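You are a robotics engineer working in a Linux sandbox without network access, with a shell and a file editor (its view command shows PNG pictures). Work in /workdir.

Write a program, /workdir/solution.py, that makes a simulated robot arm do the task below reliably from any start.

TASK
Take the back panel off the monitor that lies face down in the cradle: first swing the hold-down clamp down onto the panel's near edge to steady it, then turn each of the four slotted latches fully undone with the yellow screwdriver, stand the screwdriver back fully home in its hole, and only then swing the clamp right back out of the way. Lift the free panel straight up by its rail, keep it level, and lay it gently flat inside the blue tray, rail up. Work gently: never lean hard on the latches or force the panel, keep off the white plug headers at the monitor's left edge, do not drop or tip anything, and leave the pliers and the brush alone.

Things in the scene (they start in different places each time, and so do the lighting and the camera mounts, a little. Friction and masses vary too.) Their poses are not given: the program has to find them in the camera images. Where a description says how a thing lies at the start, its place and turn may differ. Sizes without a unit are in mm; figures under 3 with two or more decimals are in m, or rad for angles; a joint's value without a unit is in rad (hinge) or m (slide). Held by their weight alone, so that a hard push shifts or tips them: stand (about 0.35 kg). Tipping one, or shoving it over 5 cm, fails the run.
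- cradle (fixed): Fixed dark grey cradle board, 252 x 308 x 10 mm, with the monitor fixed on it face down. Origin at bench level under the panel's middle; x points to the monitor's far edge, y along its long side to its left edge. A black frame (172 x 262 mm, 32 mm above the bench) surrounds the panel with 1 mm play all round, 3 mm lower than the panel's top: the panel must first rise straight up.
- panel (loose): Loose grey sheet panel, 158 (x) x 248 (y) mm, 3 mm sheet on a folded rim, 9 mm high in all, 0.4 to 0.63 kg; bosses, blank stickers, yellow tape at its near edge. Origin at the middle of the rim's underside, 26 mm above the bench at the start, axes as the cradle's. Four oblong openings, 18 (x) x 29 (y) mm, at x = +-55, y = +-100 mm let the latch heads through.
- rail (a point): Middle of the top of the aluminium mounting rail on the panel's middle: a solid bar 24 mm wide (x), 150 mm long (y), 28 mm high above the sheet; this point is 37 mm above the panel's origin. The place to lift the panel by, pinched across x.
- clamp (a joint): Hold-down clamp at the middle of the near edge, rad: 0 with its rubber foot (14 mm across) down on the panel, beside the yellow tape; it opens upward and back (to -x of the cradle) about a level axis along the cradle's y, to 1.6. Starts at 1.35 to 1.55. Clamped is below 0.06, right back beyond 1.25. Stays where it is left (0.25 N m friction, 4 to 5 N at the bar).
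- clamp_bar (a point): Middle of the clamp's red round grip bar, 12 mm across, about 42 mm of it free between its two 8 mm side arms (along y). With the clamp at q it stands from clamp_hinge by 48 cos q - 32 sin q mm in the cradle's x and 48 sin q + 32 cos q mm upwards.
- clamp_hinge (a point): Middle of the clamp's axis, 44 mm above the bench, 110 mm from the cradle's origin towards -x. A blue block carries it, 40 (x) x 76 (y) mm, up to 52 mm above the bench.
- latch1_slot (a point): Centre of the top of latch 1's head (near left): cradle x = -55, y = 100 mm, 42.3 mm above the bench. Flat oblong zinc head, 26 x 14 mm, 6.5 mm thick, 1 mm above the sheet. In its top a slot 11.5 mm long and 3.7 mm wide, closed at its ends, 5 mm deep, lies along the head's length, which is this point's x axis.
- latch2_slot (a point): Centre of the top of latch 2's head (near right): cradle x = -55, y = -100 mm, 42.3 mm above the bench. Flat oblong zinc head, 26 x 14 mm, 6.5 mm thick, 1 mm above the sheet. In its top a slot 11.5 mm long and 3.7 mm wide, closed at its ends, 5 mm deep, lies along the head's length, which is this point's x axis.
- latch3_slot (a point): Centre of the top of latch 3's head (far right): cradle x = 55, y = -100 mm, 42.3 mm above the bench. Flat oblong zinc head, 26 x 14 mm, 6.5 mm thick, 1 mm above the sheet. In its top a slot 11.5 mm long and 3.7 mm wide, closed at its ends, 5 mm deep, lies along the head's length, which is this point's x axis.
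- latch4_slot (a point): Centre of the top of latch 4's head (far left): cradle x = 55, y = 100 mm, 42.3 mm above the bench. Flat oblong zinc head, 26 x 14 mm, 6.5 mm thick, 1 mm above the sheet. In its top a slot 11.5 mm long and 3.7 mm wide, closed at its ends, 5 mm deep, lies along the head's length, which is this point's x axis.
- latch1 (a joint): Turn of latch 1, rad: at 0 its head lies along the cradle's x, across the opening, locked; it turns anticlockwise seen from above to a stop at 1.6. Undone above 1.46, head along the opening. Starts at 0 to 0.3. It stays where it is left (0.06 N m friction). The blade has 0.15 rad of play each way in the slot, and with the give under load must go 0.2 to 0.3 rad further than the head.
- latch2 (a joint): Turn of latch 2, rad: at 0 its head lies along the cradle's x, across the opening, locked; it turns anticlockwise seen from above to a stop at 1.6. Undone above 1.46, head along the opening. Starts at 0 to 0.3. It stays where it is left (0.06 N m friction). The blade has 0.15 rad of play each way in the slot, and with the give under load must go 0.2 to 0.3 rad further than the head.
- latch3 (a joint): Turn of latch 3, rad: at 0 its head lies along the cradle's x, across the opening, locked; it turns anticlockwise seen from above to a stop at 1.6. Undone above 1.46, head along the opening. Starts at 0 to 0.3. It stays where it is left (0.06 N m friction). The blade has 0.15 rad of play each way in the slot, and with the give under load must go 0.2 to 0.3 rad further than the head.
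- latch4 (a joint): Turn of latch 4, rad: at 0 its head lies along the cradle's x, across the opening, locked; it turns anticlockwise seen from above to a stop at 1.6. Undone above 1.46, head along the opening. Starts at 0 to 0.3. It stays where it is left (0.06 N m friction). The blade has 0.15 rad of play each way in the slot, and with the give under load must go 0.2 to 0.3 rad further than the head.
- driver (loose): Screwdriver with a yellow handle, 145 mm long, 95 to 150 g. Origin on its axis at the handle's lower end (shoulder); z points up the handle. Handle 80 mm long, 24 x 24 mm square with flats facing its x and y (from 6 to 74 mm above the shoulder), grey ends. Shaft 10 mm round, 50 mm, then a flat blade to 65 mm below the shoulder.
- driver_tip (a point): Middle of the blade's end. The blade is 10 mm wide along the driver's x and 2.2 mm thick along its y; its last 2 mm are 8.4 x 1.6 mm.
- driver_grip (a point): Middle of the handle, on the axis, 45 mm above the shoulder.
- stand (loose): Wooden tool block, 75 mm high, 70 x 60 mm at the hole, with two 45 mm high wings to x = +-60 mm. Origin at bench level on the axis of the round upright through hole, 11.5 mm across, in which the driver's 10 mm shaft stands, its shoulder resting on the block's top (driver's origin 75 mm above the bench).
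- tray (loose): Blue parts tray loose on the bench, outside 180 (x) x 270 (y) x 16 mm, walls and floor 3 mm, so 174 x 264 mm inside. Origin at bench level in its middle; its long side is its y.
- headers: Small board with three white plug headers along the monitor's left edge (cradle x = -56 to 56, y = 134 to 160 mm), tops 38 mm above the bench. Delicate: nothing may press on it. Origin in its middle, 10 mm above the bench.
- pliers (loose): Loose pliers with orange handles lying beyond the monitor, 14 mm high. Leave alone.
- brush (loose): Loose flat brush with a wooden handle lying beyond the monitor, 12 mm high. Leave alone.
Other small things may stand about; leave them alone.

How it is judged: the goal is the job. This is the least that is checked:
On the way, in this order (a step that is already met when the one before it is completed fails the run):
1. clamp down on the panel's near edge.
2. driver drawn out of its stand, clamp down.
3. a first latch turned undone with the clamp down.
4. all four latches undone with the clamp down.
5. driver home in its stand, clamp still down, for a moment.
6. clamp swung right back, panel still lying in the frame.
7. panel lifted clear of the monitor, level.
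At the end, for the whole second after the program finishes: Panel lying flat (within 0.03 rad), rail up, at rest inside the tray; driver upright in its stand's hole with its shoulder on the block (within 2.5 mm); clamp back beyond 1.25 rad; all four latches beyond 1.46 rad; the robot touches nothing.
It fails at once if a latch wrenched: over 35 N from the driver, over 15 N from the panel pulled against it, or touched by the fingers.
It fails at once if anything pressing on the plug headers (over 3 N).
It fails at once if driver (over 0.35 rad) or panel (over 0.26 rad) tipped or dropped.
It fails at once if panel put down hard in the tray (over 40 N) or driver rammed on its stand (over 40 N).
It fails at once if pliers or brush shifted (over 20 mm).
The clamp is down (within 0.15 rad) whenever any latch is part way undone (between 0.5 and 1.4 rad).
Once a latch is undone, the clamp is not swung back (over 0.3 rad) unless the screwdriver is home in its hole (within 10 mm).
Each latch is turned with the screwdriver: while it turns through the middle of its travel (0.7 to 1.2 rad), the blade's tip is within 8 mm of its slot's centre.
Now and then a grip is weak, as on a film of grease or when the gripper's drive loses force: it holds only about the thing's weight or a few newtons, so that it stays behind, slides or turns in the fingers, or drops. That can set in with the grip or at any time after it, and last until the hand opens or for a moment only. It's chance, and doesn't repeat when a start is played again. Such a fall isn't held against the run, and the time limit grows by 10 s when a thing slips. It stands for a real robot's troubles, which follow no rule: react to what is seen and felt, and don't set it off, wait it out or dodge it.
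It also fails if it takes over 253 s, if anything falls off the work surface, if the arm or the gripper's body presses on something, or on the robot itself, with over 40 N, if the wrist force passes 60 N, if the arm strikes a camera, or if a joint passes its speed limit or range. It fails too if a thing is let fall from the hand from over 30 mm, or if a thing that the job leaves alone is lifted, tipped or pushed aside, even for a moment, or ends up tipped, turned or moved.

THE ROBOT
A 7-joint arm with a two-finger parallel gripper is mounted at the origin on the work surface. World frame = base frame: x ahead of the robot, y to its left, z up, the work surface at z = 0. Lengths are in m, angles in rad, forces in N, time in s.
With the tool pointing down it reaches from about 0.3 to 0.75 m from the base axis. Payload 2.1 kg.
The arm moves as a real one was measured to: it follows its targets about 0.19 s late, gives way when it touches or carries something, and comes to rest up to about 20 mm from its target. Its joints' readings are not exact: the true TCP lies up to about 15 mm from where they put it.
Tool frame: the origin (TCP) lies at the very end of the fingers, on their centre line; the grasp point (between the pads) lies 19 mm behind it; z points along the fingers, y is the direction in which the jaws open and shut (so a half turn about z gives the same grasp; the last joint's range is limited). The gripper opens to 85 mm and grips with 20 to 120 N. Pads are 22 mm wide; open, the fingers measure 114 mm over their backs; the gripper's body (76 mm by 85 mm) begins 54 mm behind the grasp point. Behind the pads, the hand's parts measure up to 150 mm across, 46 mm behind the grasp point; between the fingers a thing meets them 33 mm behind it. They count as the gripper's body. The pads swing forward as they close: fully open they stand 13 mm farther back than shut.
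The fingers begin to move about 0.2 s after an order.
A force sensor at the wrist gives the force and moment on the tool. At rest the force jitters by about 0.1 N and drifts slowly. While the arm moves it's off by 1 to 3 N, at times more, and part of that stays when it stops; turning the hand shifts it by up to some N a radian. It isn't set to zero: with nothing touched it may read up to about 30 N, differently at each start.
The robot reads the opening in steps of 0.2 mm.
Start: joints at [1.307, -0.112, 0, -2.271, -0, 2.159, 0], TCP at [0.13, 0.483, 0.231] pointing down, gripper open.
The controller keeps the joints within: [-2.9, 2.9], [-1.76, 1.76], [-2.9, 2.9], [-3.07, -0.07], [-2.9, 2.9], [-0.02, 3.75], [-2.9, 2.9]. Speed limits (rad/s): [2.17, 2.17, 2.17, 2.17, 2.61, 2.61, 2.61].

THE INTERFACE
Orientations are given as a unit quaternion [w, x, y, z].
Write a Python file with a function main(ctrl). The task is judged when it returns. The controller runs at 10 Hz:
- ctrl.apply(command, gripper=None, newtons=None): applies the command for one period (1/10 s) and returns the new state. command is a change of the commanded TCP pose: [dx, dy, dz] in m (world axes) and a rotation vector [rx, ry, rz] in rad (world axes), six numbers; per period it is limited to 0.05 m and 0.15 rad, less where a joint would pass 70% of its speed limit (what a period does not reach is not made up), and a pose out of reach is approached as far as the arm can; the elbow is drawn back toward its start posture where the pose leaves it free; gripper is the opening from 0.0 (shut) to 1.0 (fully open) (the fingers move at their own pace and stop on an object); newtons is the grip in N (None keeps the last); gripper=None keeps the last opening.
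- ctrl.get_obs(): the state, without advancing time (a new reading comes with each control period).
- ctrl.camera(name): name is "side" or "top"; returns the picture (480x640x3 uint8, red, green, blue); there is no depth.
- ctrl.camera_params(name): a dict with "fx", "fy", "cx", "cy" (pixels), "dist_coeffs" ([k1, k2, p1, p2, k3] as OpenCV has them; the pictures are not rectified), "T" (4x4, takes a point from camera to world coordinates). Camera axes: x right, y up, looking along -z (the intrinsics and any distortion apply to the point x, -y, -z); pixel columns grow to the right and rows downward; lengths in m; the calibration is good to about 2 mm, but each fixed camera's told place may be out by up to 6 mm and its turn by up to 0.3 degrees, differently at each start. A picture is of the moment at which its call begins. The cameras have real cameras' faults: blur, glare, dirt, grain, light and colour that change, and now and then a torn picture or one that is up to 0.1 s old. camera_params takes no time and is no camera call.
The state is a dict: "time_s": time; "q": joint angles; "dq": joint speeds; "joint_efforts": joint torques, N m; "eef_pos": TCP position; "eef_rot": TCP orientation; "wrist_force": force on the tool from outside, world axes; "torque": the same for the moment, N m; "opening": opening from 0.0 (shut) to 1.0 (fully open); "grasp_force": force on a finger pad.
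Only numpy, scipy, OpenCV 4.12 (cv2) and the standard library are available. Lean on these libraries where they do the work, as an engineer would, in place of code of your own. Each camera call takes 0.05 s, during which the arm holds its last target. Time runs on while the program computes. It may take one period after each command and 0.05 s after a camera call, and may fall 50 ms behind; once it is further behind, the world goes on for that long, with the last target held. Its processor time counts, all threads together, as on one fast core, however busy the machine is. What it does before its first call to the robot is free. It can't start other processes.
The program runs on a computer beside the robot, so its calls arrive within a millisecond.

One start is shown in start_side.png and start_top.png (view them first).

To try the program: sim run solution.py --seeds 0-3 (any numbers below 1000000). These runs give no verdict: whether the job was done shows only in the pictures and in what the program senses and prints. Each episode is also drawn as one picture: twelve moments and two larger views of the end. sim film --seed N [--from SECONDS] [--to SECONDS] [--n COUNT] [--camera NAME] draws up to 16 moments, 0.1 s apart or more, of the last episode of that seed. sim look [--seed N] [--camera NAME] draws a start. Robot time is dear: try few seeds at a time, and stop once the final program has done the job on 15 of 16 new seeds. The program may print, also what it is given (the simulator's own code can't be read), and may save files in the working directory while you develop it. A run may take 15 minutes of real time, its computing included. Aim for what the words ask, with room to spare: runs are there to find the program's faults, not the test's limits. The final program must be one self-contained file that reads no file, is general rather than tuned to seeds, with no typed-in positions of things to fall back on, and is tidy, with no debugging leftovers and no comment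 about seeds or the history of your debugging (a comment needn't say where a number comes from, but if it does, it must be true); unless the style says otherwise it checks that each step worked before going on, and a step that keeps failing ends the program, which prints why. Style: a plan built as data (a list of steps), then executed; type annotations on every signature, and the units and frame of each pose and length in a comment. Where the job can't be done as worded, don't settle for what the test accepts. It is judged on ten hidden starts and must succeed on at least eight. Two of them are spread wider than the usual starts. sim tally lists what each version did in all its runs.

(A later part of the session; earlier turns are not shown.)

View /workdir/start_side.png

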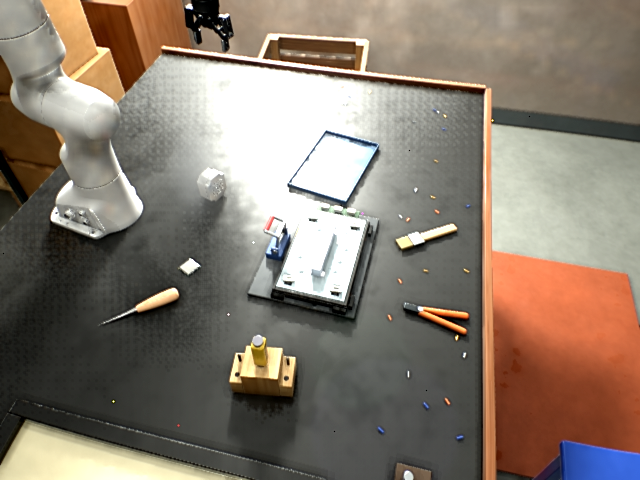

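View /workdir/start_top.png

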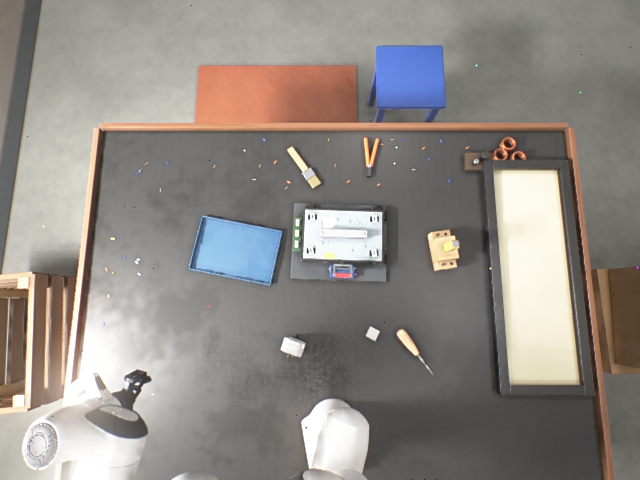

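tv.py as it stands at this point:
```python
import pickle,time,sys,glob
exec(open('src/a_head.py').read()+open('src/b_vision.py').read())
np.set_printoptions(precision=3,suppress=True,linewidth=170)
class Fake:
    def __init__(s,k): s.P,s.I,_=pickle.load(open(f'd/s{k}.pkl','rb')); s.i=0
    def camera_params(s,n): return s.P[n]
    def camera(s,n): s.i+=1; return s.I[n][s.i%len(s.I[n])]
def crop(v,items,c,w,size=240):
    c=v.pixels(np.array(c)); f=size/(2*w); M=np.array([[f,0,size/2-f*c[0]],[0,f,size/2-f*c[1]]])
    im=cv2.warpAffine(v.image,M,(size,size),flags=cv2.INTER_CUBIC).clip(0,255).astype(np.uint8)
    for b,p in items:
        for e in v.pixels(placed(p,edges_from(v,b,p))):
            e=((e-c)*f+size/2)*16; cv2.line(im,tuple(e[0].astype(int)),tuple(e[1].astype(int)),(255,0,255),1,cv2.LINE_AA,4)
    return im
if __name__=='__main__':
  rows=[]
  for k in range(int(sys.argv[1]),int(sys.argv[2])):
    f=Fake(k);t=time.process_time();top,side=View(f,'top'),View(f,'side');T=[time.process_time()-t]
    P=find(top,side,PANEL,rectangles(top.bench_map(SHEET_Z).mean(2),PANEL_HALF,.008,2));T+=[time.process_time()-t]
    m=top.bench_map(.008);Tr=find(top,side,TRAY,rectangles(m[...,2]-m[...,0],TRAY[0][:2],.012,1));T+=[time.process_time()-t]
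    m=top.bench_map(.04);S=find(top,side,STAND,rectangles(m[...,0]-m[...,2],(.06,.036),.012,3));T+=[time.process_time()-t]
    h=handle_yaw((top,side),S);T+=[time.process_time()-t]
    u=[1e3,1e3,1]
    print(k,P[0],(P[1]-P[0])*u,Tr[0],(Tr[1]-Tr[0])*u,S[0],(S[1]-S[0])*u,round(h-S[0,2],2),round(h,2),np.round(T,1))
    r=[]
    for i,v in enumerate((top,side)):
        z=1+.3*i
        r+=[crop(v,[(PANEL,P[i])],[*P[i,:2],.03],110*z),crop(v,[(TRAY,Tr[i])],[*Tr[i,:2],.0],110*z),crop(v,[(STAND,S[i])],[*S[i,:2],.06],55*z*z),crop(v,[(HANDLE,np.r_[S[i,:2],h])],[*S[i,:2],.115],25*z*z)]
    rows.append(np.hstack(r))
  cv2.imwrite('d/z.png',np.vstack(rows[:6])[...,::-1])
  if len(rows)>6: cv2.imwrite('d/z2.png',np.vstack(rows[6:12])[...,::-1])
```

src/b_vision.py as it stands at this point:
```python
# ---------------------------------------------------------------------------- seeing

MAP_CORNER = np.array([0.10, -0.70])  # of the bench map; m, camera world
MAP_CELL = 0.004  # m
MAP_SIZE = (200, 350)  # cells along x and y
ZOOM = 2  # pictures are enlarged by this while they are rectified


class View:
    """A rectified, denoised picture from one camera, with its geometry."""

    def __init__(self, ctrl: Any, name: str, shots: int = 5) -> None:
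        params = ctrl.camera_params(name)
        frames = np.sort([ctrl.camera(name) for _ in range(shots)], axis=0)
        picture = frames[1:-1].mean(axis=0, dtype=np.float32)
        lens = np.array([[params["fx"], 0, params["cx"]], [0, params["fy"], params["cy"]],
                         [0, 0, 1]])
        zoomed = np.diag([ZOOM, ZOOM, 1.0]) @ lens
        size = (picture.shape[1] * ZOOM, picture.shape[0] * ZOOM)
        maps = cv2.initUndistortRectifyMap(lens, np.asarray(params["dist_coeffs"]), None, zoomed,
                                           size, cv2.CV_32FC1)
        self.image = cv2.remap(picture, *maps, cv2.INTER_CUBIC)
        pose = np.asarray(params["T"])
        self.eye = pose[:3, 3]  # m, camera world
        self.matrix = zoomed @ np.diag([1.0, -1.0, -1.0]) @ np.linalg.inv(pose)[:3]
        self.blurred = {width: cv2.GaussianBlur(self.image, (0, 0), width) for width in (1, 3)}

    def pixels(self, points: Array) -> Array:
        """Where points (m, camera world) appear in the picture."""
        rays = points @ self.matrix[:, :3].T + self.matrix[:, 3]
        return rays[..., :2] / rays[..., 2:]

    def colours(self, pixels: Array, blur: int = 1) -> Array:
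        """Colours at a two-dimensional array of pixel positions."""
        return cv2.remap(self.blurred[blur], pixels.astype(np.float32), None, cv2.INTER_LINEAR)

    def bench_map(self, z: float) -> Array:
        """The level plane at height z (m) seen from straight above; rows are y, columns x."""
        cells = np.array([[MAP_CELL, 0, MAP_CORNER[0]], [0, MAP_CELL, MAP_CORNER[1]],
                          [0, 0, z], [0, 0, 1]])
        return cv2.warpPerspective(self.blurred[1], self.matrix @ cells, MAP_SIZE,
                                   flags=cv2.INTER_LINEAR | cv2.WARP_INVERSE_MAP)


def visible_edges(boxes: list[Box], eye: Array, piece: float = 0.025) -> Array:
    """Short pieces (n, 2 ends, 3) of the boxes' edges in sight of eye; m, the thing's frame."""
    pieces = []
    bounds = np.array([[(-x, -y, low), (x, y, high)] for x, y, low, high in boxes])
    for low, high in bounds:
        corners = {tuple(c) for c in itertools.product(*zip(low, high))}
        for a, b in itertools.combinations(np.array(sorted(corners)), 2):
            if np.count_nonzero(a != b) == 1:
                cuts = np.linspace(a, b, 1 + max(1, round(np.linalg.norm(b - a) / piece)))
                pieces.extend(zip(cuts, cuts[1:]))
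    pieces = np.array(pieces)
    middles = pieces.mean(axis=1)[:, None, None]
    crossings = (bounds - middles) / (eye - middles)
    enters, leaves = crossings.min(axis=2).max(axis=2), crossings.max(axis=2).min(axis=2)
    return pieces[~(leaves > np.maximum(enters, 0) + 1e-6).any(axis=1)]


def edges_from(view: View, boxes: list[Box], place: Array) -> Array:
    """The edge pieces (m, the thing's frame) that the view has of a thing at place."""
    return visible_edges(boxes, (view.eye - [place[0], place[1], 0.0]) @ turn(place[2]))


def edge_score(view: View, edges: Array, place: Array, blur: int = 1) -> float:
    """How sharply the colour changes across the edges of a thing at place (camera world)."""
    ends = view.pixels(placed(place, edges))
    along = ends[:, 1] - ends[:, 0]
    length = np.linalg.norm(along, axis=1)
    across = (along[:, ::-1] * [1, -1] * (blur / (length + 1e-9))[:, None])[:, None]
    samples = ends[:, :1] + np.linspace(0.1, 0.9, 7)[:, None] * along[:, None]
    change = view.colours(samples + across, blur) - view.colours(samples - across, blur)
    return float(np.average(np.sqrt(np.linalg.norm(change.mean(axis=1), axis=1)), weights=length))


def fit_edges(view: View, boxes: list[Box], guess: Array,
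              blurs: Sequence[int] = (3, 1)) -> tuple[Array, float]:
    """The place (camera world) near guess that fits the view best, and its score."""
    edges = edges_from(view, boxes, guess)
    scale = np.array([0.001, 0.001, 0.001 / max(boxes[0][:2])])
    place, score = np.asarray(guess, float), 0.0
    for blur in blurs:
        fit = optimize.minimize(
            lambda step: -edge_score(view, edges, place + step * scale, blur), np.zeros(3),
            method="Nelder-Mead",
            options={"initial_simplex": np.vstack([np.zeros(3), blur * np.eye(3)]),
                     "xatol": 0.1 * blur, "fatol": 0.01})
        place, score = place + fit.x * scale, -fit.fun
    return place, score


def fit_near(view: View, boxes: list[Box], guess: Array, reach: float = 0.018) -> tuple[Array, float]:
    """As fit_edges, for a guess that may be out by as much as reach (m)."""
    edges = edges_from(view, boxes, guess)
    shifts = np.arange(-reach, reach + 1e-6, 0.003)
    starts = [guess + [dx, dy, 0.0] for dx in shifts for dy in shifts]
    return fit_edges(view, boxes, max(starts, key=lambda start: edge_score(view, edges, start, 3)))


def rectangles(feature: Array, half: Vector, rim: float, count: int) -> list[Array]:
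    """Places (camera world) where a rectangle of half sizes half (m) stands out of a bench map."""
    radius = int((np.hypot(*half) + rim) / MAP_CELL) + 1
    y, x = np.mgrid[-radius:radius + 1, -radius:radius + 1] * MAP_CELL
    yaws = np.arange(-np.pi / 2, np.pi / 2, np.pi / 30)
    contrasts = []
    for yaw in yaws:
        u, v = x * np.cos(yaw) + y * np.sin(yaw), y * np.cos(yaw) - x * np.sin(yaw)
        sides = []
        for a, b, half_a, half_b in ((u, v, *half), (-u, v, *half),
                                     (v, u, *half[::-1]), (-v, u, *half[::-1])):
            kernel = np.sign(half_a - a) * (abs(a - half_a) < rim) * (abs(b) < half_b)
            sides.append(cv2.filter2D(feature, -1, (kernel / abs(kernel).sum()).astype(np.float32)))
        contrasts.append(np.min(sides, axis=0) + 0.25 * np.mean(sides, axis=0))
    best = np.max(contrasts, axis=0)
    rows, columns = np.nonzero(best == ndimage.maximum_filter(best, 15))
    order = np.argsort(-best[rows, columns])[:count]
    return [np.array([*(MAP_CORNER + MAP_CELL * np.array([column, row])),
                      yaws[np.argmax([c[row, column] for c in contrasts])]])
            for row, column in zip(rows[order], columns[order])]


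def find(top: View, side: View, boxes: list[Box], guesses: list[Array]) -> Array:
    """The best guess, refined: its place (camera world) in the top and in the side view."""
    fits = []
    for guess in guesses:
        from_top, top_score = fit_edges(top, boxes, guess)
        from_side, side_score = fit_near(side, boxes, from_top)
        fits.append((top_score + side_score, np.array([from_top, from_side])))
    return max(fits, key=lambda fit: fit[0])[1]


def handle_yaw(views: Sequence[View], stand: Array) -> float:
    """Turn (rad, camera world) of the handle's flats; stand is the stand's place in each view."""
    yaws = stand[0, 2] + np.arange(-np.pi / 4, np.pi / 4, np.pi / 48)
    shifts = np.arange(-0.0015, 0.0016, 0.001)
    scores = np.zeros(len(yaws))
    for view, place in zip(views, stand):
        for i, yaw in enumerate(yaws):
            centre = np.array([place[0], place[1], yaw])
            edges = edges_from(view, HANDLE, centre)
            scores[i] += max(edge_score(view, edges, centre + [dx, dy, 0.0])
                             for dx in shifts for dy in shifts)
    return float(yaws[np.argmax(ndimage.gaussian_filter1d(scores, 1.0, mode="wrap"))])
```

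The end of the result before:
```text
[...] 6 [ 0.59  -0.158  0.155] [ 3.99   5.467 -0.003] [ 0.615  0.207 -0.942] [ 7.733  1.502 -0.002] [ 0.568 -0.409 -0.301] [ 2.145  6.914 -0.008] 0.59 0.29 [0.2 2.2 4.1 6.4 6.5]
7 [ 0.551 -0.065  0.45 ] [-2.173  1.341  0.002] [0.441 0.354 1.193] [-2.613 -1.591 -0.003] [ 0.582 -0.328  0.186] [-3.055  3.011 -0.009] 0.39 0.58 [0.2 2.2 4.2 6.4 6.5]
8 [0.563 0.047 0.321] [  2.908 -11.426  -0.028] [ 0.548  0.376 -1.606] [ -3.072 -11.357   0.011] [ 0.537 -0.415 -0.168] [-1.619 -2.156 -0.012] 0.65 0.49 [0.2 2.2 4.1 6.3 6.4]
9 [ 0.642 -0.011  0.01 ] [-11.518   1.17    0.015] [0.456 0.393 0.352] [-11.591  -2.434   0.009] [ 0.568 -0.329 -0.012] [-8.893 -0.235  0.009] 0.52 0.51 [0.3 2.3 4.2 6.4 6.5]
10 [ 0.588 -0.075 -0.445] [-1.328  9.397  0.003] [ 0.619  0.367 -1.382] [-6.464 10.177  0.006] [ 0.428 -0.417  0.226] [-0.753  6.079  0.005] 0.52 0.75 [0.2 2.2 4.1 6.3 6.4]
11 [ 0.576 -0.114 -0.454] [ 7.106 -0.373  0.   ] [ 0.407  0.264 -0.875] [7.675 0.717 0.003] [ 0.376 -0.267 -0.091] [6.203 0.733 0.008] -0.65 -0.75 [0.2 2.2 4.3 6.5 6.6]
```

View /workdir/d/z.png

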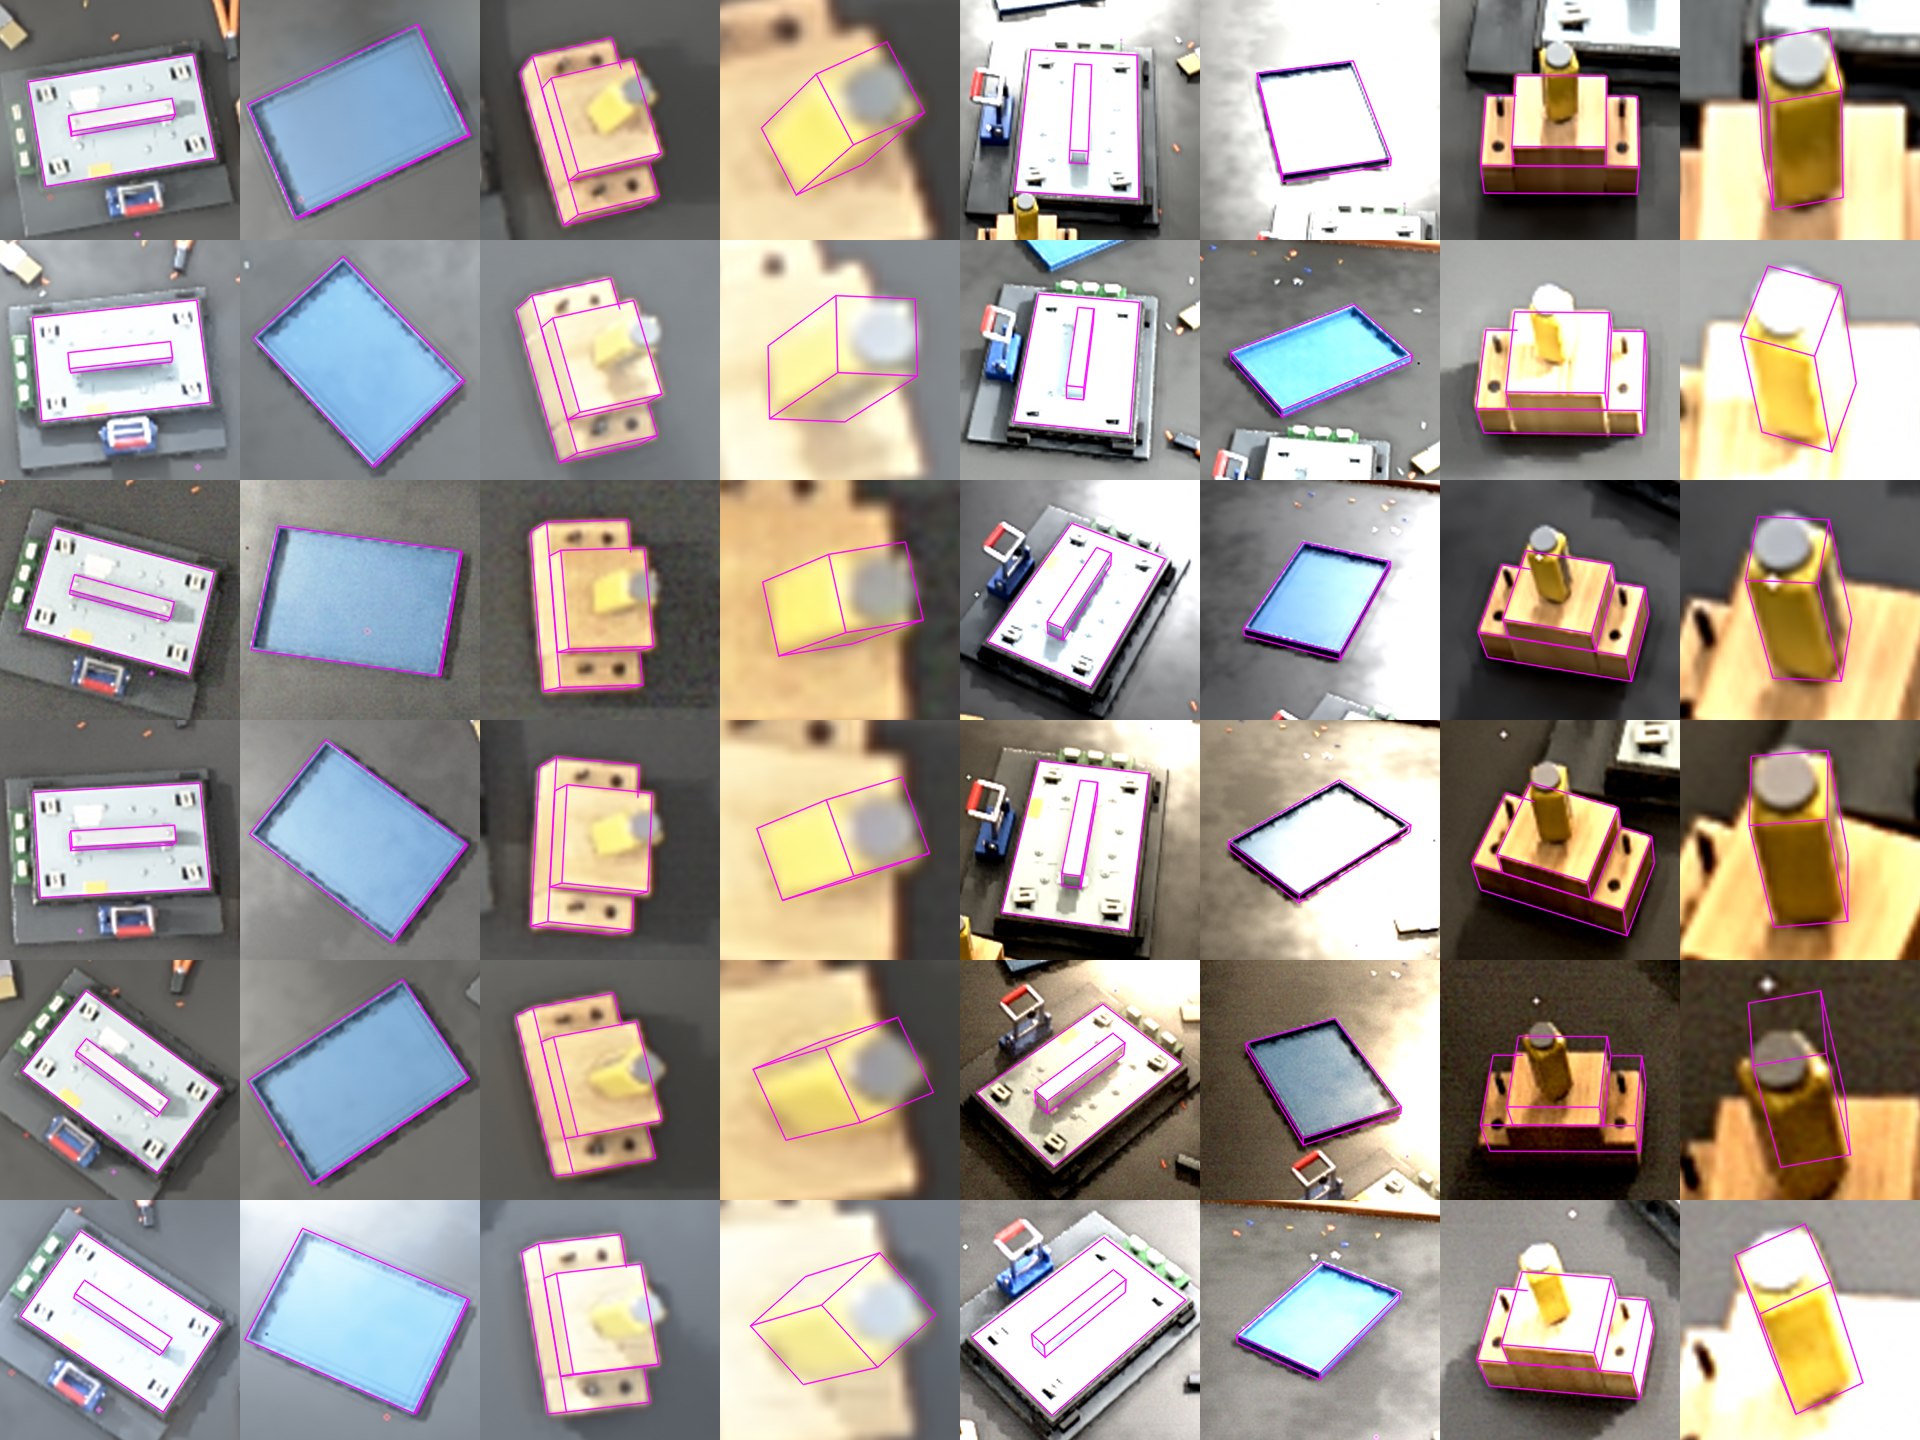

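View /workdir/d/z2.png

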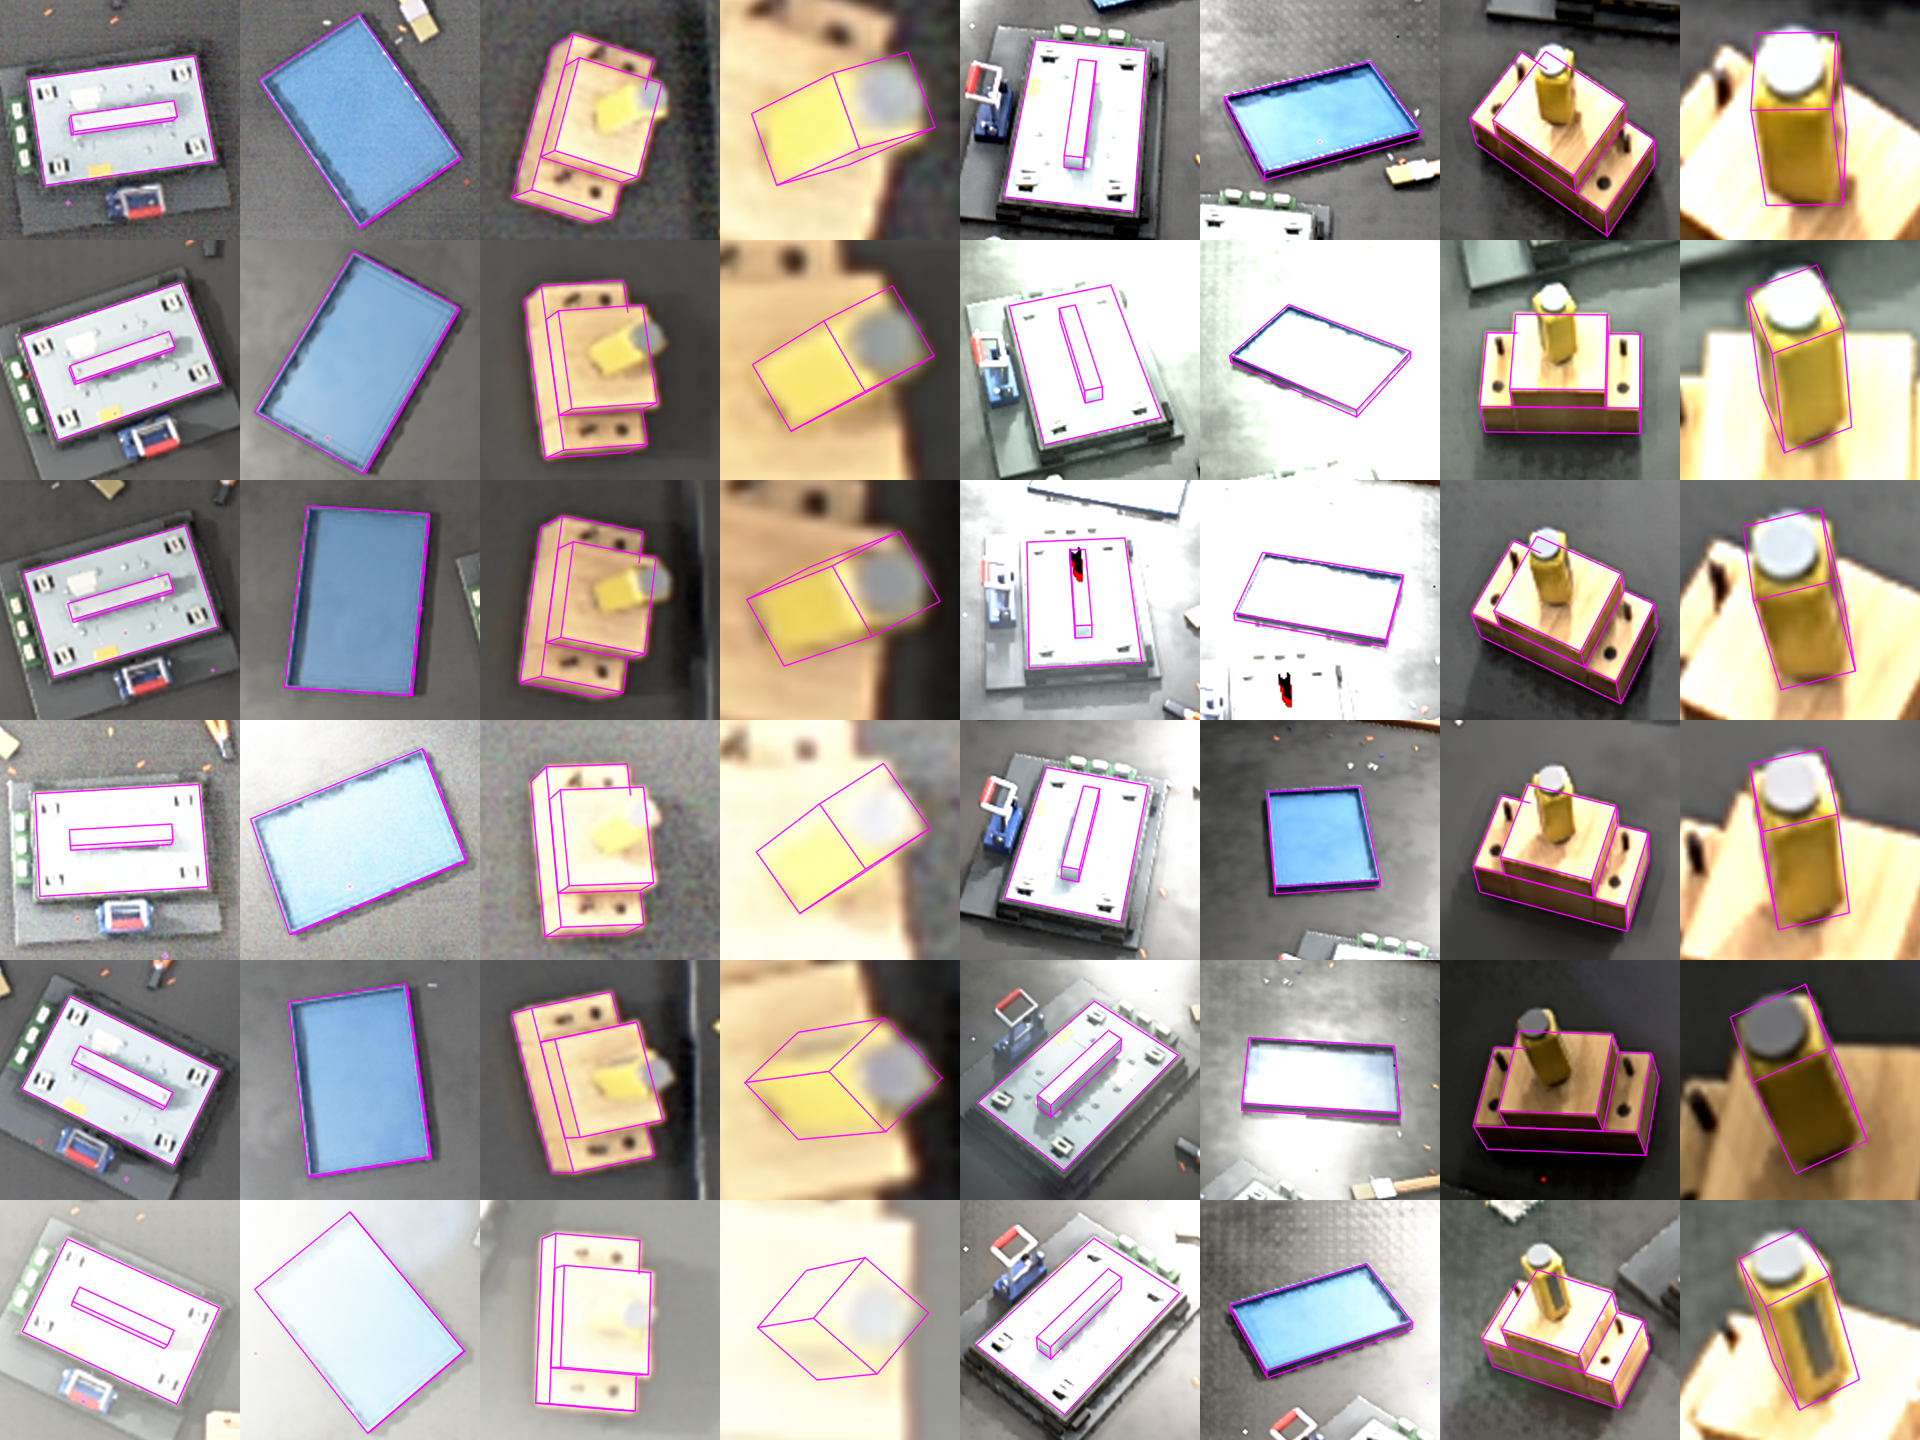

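```bash
cd /workdir; python3 - <<'E'
s=open('src/b_vision.py').read()
a=s.index('MAP_CORNER'); b=s.index('ZOOM = 2')
s=s[:a]+'''MAP_CELL = 0.004  # m
MAP_CELLS = 350  # along each side of a bench map
MAP_MIDDLE = np.array([0.5, 0.0, 0.0])  # m, camera world
WITHIN_REACH = (0.27, 0.80)  # distances from the base axis at which things are sought, m
'''+s[b:]
a=s.index('    def bench_map'); b=s.index('def visible_edges')
s=s[:a]+'\n'+s[b:]
a=s.index('def fit_near'); b=s.index('def handle_yaw')
s=s[:a]+'''def fit_near(view: View, boxes: list[Box], guess: Array, reach: float) -> tuple[Array, float]:
    """As fit_edges, for a guess that may be out by as much as reach (m)."""
    edges = edges_from(view, boxes, guess)
    shifts = np.arange(-reach, reach + 1e-6, 0.003)
    starts = [guess + [dx, dy, 0.0] for dx in shifts for dy in shifts]
    return fit_edges(view, boxes, max(starts, key=lambda start: edge_score(view, edges, start, 3)))


def rectangles(view: View, tint: Vector, half: Vector, z: float, count: int) -> list[Array]:
    """Places (camera world) of the level rectangles that stand out best in a mix of colours.

    tint weighs red, green and blue; half (m) is the rectangle's half size, z (m) its height.
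    """
    feature = view.blurred[1] @ np.float32(tint)
    half_x, half_y = np.round(np.asarray(half) / MAP_CELL).astype(int)
    cells = np.stack([*np.meshgrid(*[np.arange(MAP_CELLS)] * 2), np.ones((MAP_CELLS,) * 2)], -1)
    found = []
    for yaw in np.arange(-np.pi / 2, np.pi / 2, np.pi / 30):
        axes = turn(yaw)[:, :2] * MAP_CELL
        to_world = np.c_[axes, MAP_MIDDLE + z * Z - axes.sum(axis=1) * MAP_CELLS / 2]
        plan = cv2.warpPerspective(feature, view.matrix @ np.vstack([to_world, Z]),
                                   (MAP_CELLS, MAP_CELLS),
                                   flags=cv2.INTER_LINEAR | cv2.WARP_INVERSE_MAP)
        strips = ((cv2.blur(plan, (3, 2 * half_y - 1)), half_x, 1),
                  (cv2.blur(plan, (2 * half_x - 1, 3)), half_y, 0))
        sides = [np.roll(strip, sign * (reach - 2), axis) - np.roll(strip, sign * (reach + 2), axis)
                 for strip, reach, axis in strips for sign in (-1, 1)]
        contrast = np.min(sides, axis=0) + 0.25 * np.mean(sides, axis=0)
        peaks = (contrast == cv2.dilate(contrast, np.ones((15, 15)))) & (contrast > 0)
        found += [(value, np.array([x, y, yaw]))
                  for value, (x, y, _) in zip(contrast[peaks], cells[peaks] @ to_world.T)
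                  if x > 0.1 and WITHIN_REACH[0] < np.hypot(x, y) < WITHIN_REACH[1]]
    places: list[Array] = []
    for _, place in sorted(found, key=lambda item: -item[0])[:40]:
        if all(np.linalg.norm(place[:2] - other[:2]) > 0.04 for other in places):
            places.append(place)
    return places[:count]


def find(top: View, side: View, boxes: list[Box], guesses: list[Array],
         mismatch: Array | None = None) -> Array:
    """The best guess, refined: its place (camera world) in the top and in the side view.

    mismatch is how far the side view's places lie from the top view's, if that is known.
    """
    fits = []
    for guess in guesses:
        from_top, top_score = fit_near(top, boxes, guess, 0.006)
        if mismatch is None:
            from_side, side_score = fit_near(side, boxes, from_top, 0.021)
        else:
            from_side, side_score = fit_edges(side, boxes, from_top + mismatch, (1, 1))
        fits.append((top_score + side_score, np.array([from_top, from_side])))
    if not fits:
        raise StepFailed("a thing is not to be seen within reach")
    return max(fits, key=lambda fit: fit[0])[1]


def find_panel(top: View, side: View, z: float = SHEET_Z) -> Array:
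    """Place (camera world) in each view of the panel with its sheet at height z (m)."""
    boxes = [(x, y, low + z - SHEET_Z, high + z - SHEET_Z) for x, y, low, high in PANEL]
    return find(top, side, boxes, rectangles(top, (1, 1, 1), PANEL_HALF, z, 2))


def find_tray(top: View, side: View, mismatch: Array) -> Array:
    """Place (camera world) of the tray in each view."""
    return find(top, side, TRAY, rectangles(top, (-1, 0, 1), TRAY[0][:2], 0.008, 1), mismatch)


def find_stand(top: View, side: View, mismatch: Array) -> Array:
    """Place (camera world) of the stand in each view."""
    return find(top, side, STAND, rectangles(top, (1, 0, -1), (0.06, 0.036), 0.04, 3), mismatch)


'''+s[b:]
s+='''def bar_at(angle: float) -> Array:
    """Middle of the clamp's bar (m, cradle frame) with the clamp at angle (rad)."""
    c, s = np.cos(angle), np.sin(angle)
    return HINGE + [0.048 * c - 0.032 * s, 0.0, 0.048 * s + 0.032 * c]


def clamp_angle(view: View, cradle: Array) -> float:
    """The clamp's angle (rad), from where its red bar shows; cradle is the place in this view."""
    angles = np.arange(-0.1, 1.7, 0.02)
    bars = np.array([bar_at(a) for a in angles])[:, None] + np.linspace(-0.016, 0.016, 9)[:, None] * Y
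    red, green, blue = view.colours(view.pixels(placed(cradle, bars)), 3).mean(axis=1).T
    return float(angles[np.argmax(red - np.maximum(green, blue))])


'''
open('src/b_vision.py','w').write(s)
s=open('tv.py').read()
a=s.index('    P=find('); b=s.index('    h=handle')
s=s[:a]+'''    P=find_panel(top,side);mm=(P[1]-P[0])*[1,1,0];T+=[time.process_time()-t];Tr=find_tray(top,side,mm);S=find_stand(top,side,mm);T+=[time.process_time()-t]
'''+s[b:].replace("np.round(T,1))","np.round(T,1),round(clamp_angle(top,P[0]),2),round(clamp_angle(side,P[1]),2))")
open('tv.py','w').write(s)
E
python3 tv.py 0 12
cat > src/c_arm.py <<'E'
# ---------------------------------------------------------------------------- moving

PERIOD = 0.1  # s
# Modified Denavit-Hartenberg rows of the arm: a (m), d (m), alpha (rad).
LINKS = [(0.0, 0.333, 0.0), (0.0, 0.0, -np.pi / 2), (0.0, 0.316, np.pi / 2),
         (0.0825, 0.0, np.pi / 2), (-0.0825, 0.384, -np.pi / 2), (0.0, 0.0, np.pi / 2),
         (0.088, 0.0, np.pi / 2)]
FLANGE_TO_TCP = 0.1734  # m
# The drive is a spring at the flange (N/m, N m/rad) plus one in each joint (N m/rad).
FLANGE_SPRING = np.diag([400.0, 400.0, 400.0, 15.0, 15.0, 15.0])
JOINT_SPRING = np.diag([40.0, 30.0, 50.0, 25.0, 35.0, 25.0, 10.0])
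JOINT_FRICTION = np.array([0.58, 0.83, 0.50, 0.71, 0.55, 0.66, 0.38])  # N m, the part cancelled
LAST_JOINT_RANGE = 2.7  # rad either way, with a margin
DOWN = Rotation.from_euler("x", np.pi)
FORCE_LIMIT = 28.0  # N; more than this ends a step at once


def jacobian(q: Array, point: Array) -> Array:
    """Velocity and spin (arm world) of a point (m, arm world) of the hand per joint speed."""
    frame, origins, axes = np.eye(4), [], []
    for (a, d, alpha), angle in zip(LINKS, q):
        c, s, ca, sa = np.cos(angle), np.sin(angle), np.cos(alpha), np.sin(alpha)
        frame = frame @ [[c, -s, 0, a], [s * ca, c * ca, -sa, -d * sa],
                         [s * sa, c * sa, ca, d * ca], [0, 0, 0, 1]]
        origins.append(frame[:3, 3])
        axes.append(frame[:3, 2])
    return np.vstack([np.cross(axes, point - np.array(origins)).T, np.transpose(axes)])


def upright(yaw: float) -> Rotation:
    """The hand pointing straight down with its x axis at yaw (rad, arm world)."""
    return Rotation.from_rotvec(yaw * Z) * DOWN


class Arm:
    """Servos a tool point of the downward-pointing hand, cancelling the arm's sag and friction."""

    def __init__(self, ctrl: Any) -> None:
        self.ctrl = ctrl
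        self.obs = ctrl.get_obs()
        self.tool = np.zeros(3)  # the point that is servoed; m, hand frame
        self.goal = self.position  # where the tool point should be; m, arm world
        self.goal_yaw = self.yaw  # rad, arm world
        self.sent = (self.position, self.rotation)  # the controller's target for the TCP
        self.trail = deque([(self.goal, upright(self.goal_yaw))] * 4, maxlen=4)
        self.trim = np.zeros(6)  # integrated tracking error; m and rad, arm world
        self.load = np.zeros(3)  # weight carried; N, arm world
        self.readings = deque([self.raw_wrench], maxlen=4)
        self.zero = self.raw_wrench
        self.jaws: dict[str, float] = {}

    @property
    def rotation(self) -> Rotation:
        """The hand's orientation, arm world."""
        return Rotation.from_quat(self.obs["eef_rot"], scalar_first=True)

    @property
    def position(self) -> Array:
        """The tool point; m, arm world."""
        return self.obs["eef_pos"] + self.rotation.apply(self.tool)

    @property
    def yaw(self) -> float:
        """Heading of the hand's x axis; rad, arm world, continuous over the last joint's range."""
        x, y, _ = self.rotation.apply(X)
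        q = self.obs["q"]
        return nearest(np.arctan2(y, x), q[0] + q[2] - q[6], 2 * np.pi)

    @property
    def raw_wrench(self) -> Array:
        """The wrist sensor's reading; N and N m, arm world."""
        return np.r_[self.obs["wrist_force"], self.obs["torque"]]

    @property
    def force(self) -> Array:
        """Force on the hand since the last tare; N, arm world."""
        return (self.raw_wrench - self.zero)[:3]

    @property
    def torque(self) -> Array:
        """Moment on the hand since the last tare; N m, arm world."""
        return (self.raw_wrench - self.zero)[3:]

    @property
    def gap(self) -> float:
        """Distance between the pads, m."""
        return 0.085 * self.obs["opening"]

    def tare(self) -> None:
        """Take the last few readings as zero force."""
        self.zero = np.mean(self.readings, axis=0)

    def set_tool(self, tool: Vector) -> None:
        """Servo another point (m, hand frame) from now on, without moving the hand."""
        shift = np.asarray(tool) - self.tool
        self.tool = self.tool + shift
        self.trim[:3] += np.cross(self.trim[3:], self.rotation.apply(shift))
        self.goal = self.goal + upright(self.goal_yaw).apply(shift)
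        self.trail = deque([(p + r.apply(shift), r) for p, r in self.trail], maxlen=4)

    def set_jaws(self, gap: float, newtons: float = 20.0) -> None:
        """Order the pads to a gap (m) from the next period on."""
        self.jaws = {"gripper": gap / 0.085, "newtons": newtons}

    def tick(self, goal: Array, yaw: float | None = None, push: Vector = (0, 0, 0),
             yielding: Sequence[Array] = ()) -> None:
        """Servo for one period toward goal (m) and yaw (rad), adding a push (N); arm world.

        Along the yielding directions the hand is only a soft spring: errors are not fought.
        """
        self.goal = np.array(goal, float)
        self.goal_yaw = self.goal_yaw if yaw is None else yaw
        aim = upright(self.goal_yaw)
        self.trail.append((self.goal, aim))
        here, rotation, q = self.position, self.rotation, self.obs["q"]
        errors = np.array([np.r_[p - here, (r * rotation.inv()).as_rotvec()] for p, r in self.trail])
        for direction in yielding:
            errors[:, :3] -= np.outer(errors[:, :3] @ direction, direction)
        lag = 0.45 * errors[0] + 0.55 * errors[1]  # against the goal of one arm delay ago
        lag[3:] -= lag[3:].clip(-0.005, 0.005)
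        pace = errors[3] - errors[1]
        haste = 1 + (np.linalg.norm(pace[:3]) / 0.01) ** 2 + (np.linalg.norm(pace[3:]) / 0.15) ** 2
        self.trim += np.repeat([0.17, 0.06], 3) * lag.clip(-0.02, 0.02) / haste
        self.trim = self.trim.clip(-np.repeat([0.03, 0.06], 3), np.repeat([0.03, 0.06], 3))

        at_tool = jacobian(q, here)
        at_flange = jacobian(q, self.obs["eef_pos"] - rotation.apply(FLANGE_TO_TCP * Z))
        spring = at_flange.T @ FLANGE_SPRING @ at_flange + JOINT_SPRING
        wanted = np.linalg.pinv(at_tool) @ (lag + 3.5 * (errors[3] - errors[2]))
        friction = JOINT_FRICTION * np.clip(wanted / 0.004, -1, 1)
        friction[[0, 2]] *= 0.3 + 0.7 / (1 + (q[2] / 0.04) ** 2)  # these slide while the elbow drifts
        effort = friction + at_tool[:3].T @ (np.asarray(push) - self.load)
        offset = at_tool @ np.linalg.solve(spring, effort) + self.trim
        offset[:3] += 0.1 * lag[:3].clip(-0.005, 0.005)

        target = Rotation.from_rotvec(offset[3:]) * aim
        shift = self.goal + offset[:3] - target.apply(self.tool) - self.sent[0]
        twist = (target * self.sent[1].inv()).as_rotvec()
        shift *= 0.04 / max(np.linalg.norm(shift), 0.04)
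        twist *= 0.145 / max(np.linalg.norm(twist), 0.145)
        self.obs = self.ctrl.apply(np.r_[shift, twist], **self.jaws)
        self.sent = (self.sent[0] + shift, Rotation.from_rotvec(twist) * self.sent[1])
        self.readings.append(self.raw_wrench)

    def hold(self, seconds: float) -> None:
        """Stay at the goal."""
        for _ in range(round(seconds / PERIOD)):
            self.tick(self.goal)

    def settle(self, tolerance: float = 0.001, seconds: float = 1.5) -> None:
        """Stay until the tool point has been within tolerance (m) of the goal for two periods."""
        good = 0
        for _ in range(round(seconds / PERIOD)):
            self.tick(self.goal)
            good = good + 1 if np.linalg.norm(self.position - self.goal) < tolerance else 0
            if good == 2:
                return

    def path(self, points: Sequence[Array], yaw: float | None = None,
             speed: float = 0.25) -> Iterator[tuple[Array, float]]:
        """Goals, one a period, easing through points (m) to yaw (rad) at up to speed (m/s)."""
        corners = np.array([self.goal, *points])
        start = self.goal_yaw
        swing = 0.0 if yaw is None else yaw - start
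        marks = np.r_[0, np.cumsum(np.linalg.norm(np.diff(corners, axis=0), axis=1) + 1e-9)]
        seconds = max(1.5 * marks[-1] / speed, 1.5 * abs(swing) / 1.3, np.sqrt(6 * marks[-1] / 0.6))
        for u in np.linspace(0, 1, int(seconds / PERIOD) + 2)[1:]:
            eased = u * u * (3 - 2 * u)
            yield (np.array([np.interp(eased * marks[-1], marks, c) for c in corners.T]),
                   start + eased * swing)

    def move(self, *points: Array, yaw: float | None = None, speed: float = 0.25) -> None:
        """Move freely through points (m, arm world), ending at yaw (rad)."""
        for goal, heading in self.path(points, yaw, speed):
            self.tick(goal, heading)
            if np.linalg.norm(self.force) > FORCE_LIMIT:
                self.relax()
                raise StepFailed("the hand ran into something")

    def relax(self) -> None:
        """Make the place where the tool point is now its goal."""
        self.goal = self.position
        self.trail.extend([(self.goal, upright(self.goal_yaw))] * 4)

    def touch(self, direction: Array, reach: float, speed: float = 0.015,
              newtons: float = 2.0) -> Array | None:
        """Creep along a direction; the tool point (m, arm world) where it is stopped, if it is."""
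        start = self.goal
        trims = deque([self.trim.copy()], maxlen=5)
        self.tare()
        for travel in np.arange(speed * PERIOD, reach + 0.008, speed * PERIOD):
            self.tick(start + travel * direction)
            trims.append(self.trim.copy())
            if -self.force @ direction > newtons:
                self.trim = trims[0]
                self.relax()
                self.tick(self.goal, push=newtons * direction, yielding=[direction])
                self.relax()
                return self.position
        return None

    def free_yaw(self, yaw: float, point: Array, swing: float = 0.0) -> float:
        """yaw (rad) or its half turn, whichever lets the last joint swing on anticlockwise there."""
        return nearest(yaw, np.arctan2(point[1], point[0]) - swing / 2)


E
cat > dev.py <<'E'
"""Development wrapper: runs src/* with logging."""
import pickle,glob,os,numpy as np,traceback
def load(ctrl,G):
    LOG=[];IM=[];tag=['']
    class W:
        def __getattr__(s,n): return getattr(ctrl,n)
        def camera(s,n):
            im=ctrl.camera(n); IM.append((ctrl.get_obs()['time_s'],n,im)); return im
    A=G['Arm'];old=A.tick
    def tick(s,*a,**k):
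        old(s,*a,**k); LOG.append(dict(s.obs,goal=s.goal,gyaw=s.goal_yaw,pos=s.position,yaw=s.yaw,F=s.force,T=s.torque,trim=s.trim.copy(),tool=s.tool.copy(),sent=s.sent[0]))
    A.tick=tick
    def save():
        k=len(glob.glob('/workdir/d/run*.pkl')); P={n:ctrl.camera_params(n) for n in('top','side')}
        pickle.dump((LOG,IM,P),open(f'/workdir/d/run{k}.pkl','wb')); print('log',k)
    return W(),save
E
cat > mk.sh <<'E'
cat src/a_head.py src/b_vision.py src/c_arm.py src/d_job.py > full.py
python3 - <<'P'
import re
s=open('full.py').read()
open('solution.py','w').write(re.sub(r'(?m)^.*#DBG\n','',s))
open('try.py','w').write(s.replace('def main(','def main0(')+'\n'+open('dev.py').read()+'''
def dbg(job,*a):
    print(f'   [{job.arm.obs["time_s"]:.1f}]',*[np.round(x,3).tolist() if isinstance(x,(np.ndarray,float)) else x for x in a])
def main(ctrl):
    w,save=load(ctrl,globals())
    try: main0(w)
    except Exception: print(traceback.format_exc())
    save()
''')
P
E
```

```text
0 [ 0.631 -0.055  0.163] [-6.038 -1.077  0.002] [0.484 0.302 0.449] [-8.507 -1.798 -0.013] [ 0.611 -0.274  0.223] [-6.889 -0.432  0.002] 0.2 0.42 [0.9 1.3 2.  2.2] 1.56 1.52
1 [0.619 0.047 0.066] [  5.816 -14.772  -0.004] [ 0.572  0.412 -0.828] [  6.381 -15.698  -0.005] [ 0.562 -0.345  0.176] [  6.287 -13.45    0.005] -0.26 -0.09 [0.7 1.1 1.7 1.8] 1.42 1.48
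2 [ 0.576 -0.035 -0.252] [0.067 2.036 0.005] [ 0.406  0.398 -0.12 ] [-1.163 -1.375 -0.   ] [ 0.476 -0.302  0.045] [0.187 3.18  0.006] 0.13 0.18 [0.3 0.7 1.2 1.3] 1.52 1.5
3 [ 0.579 -0.113  0.078] [ 2.486  2.413 -0.003] [ 0.529  0.381 -0.61 ] [ 4.657 -7.926  0.003] [ 0.496 -0.332 -0.075] [0.805 4.795 0.   ] 0.39 0.32 [0.3 0.7 1.3 1.4] 1.52 1.5
4 [ 0.61  -0.069 -0.565] [ 3.088 -1.268  0.008] [0.434 0.286 0.694] [-1.929 -3.736  0.008] [ 0.465 -0.348  0.275] [ 4.022 -3.135  0.011] 0.52 0.8 [0.3 0.6 1.2 1.3] 1.54 1.58
5 [ 0.583 -0.11  -0.616] [ 0.364 -1.9    0.007] [ 0.502  0.434 -0.416] [-2.027 -1.561  0.001] [ 0.43  -0.325  0.098] [ 0.819 -1.215  0.004] 0.59 0.69 [0.2 0.6 1.2 1.3] 1.54 1.44
6 [ 0.59  -0.158  0.156] [ 3.993  5.311 -0.003] [ 0.615  0.207 -0.942] [ 7.753  1.443 -0.003] [ 0.568 -0.409 -0.303] [ 2.16   6.96  -0.006] 0.59 0.29 [0.2 0.6 1.2 1.3] 1.56 1.5
7 [ 0.551 -0.065  0.449] [-2.228  1.417  0.003] [0.441 0.354 1.193] [-2.671 -1.625 -0.004] [ 0.582 -0.328  0.187] [-3.09   3.067 -0.009] 0.39 0.58 [0.2 0.6 1.1 1.2] 1.5 1.54
8 [0.563 0.047 0.321] [ 1.889 -7.905 -0.033] [ 0.548  0.376 -1.606] [  2.128 -11.562   0.005] [ 0.537 -0.415 -0.167] [-1.642 -2.088 -0.012] 0.65 0.49 [0.2 0.6 1.2 1.3] 1.44 1.54
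9 [ 0.643 -0.011  0.011] [-11.62    1.108   0.013] [0.456 0.393 0.353] [-11.532  -2.324   0.008] [ 0.568 -0.329 -0.013] [-8.865 -0.214  0.008] 0.52 0.51 [0.3 0.6 1.2 1.3] 1.46 1.52
10 [ 0.588 -0.076 -0.446] [-1.277  9.45   0.005] [ 0.619  0.367 -1.382] [-3.588 10.666  0.005] [ 0.428 -0.418  0.215] [-0.939  6.479  0.018] 0.52 0.74 [0.2 0.6 1.2 1.3] 1.48 1.56
11 [ 0.576 -0.114 -0.454] [ 7.163 -0.326  0.001] [ 0.407  0.264 -0.875] [7.693 0.809 0.002] [ 0.376 -0.267 -0.091] [6.228 0.68  0.008] -0.65 -0.75 [0.2 0.5 1.1 1.2] 1.52 1.54
```

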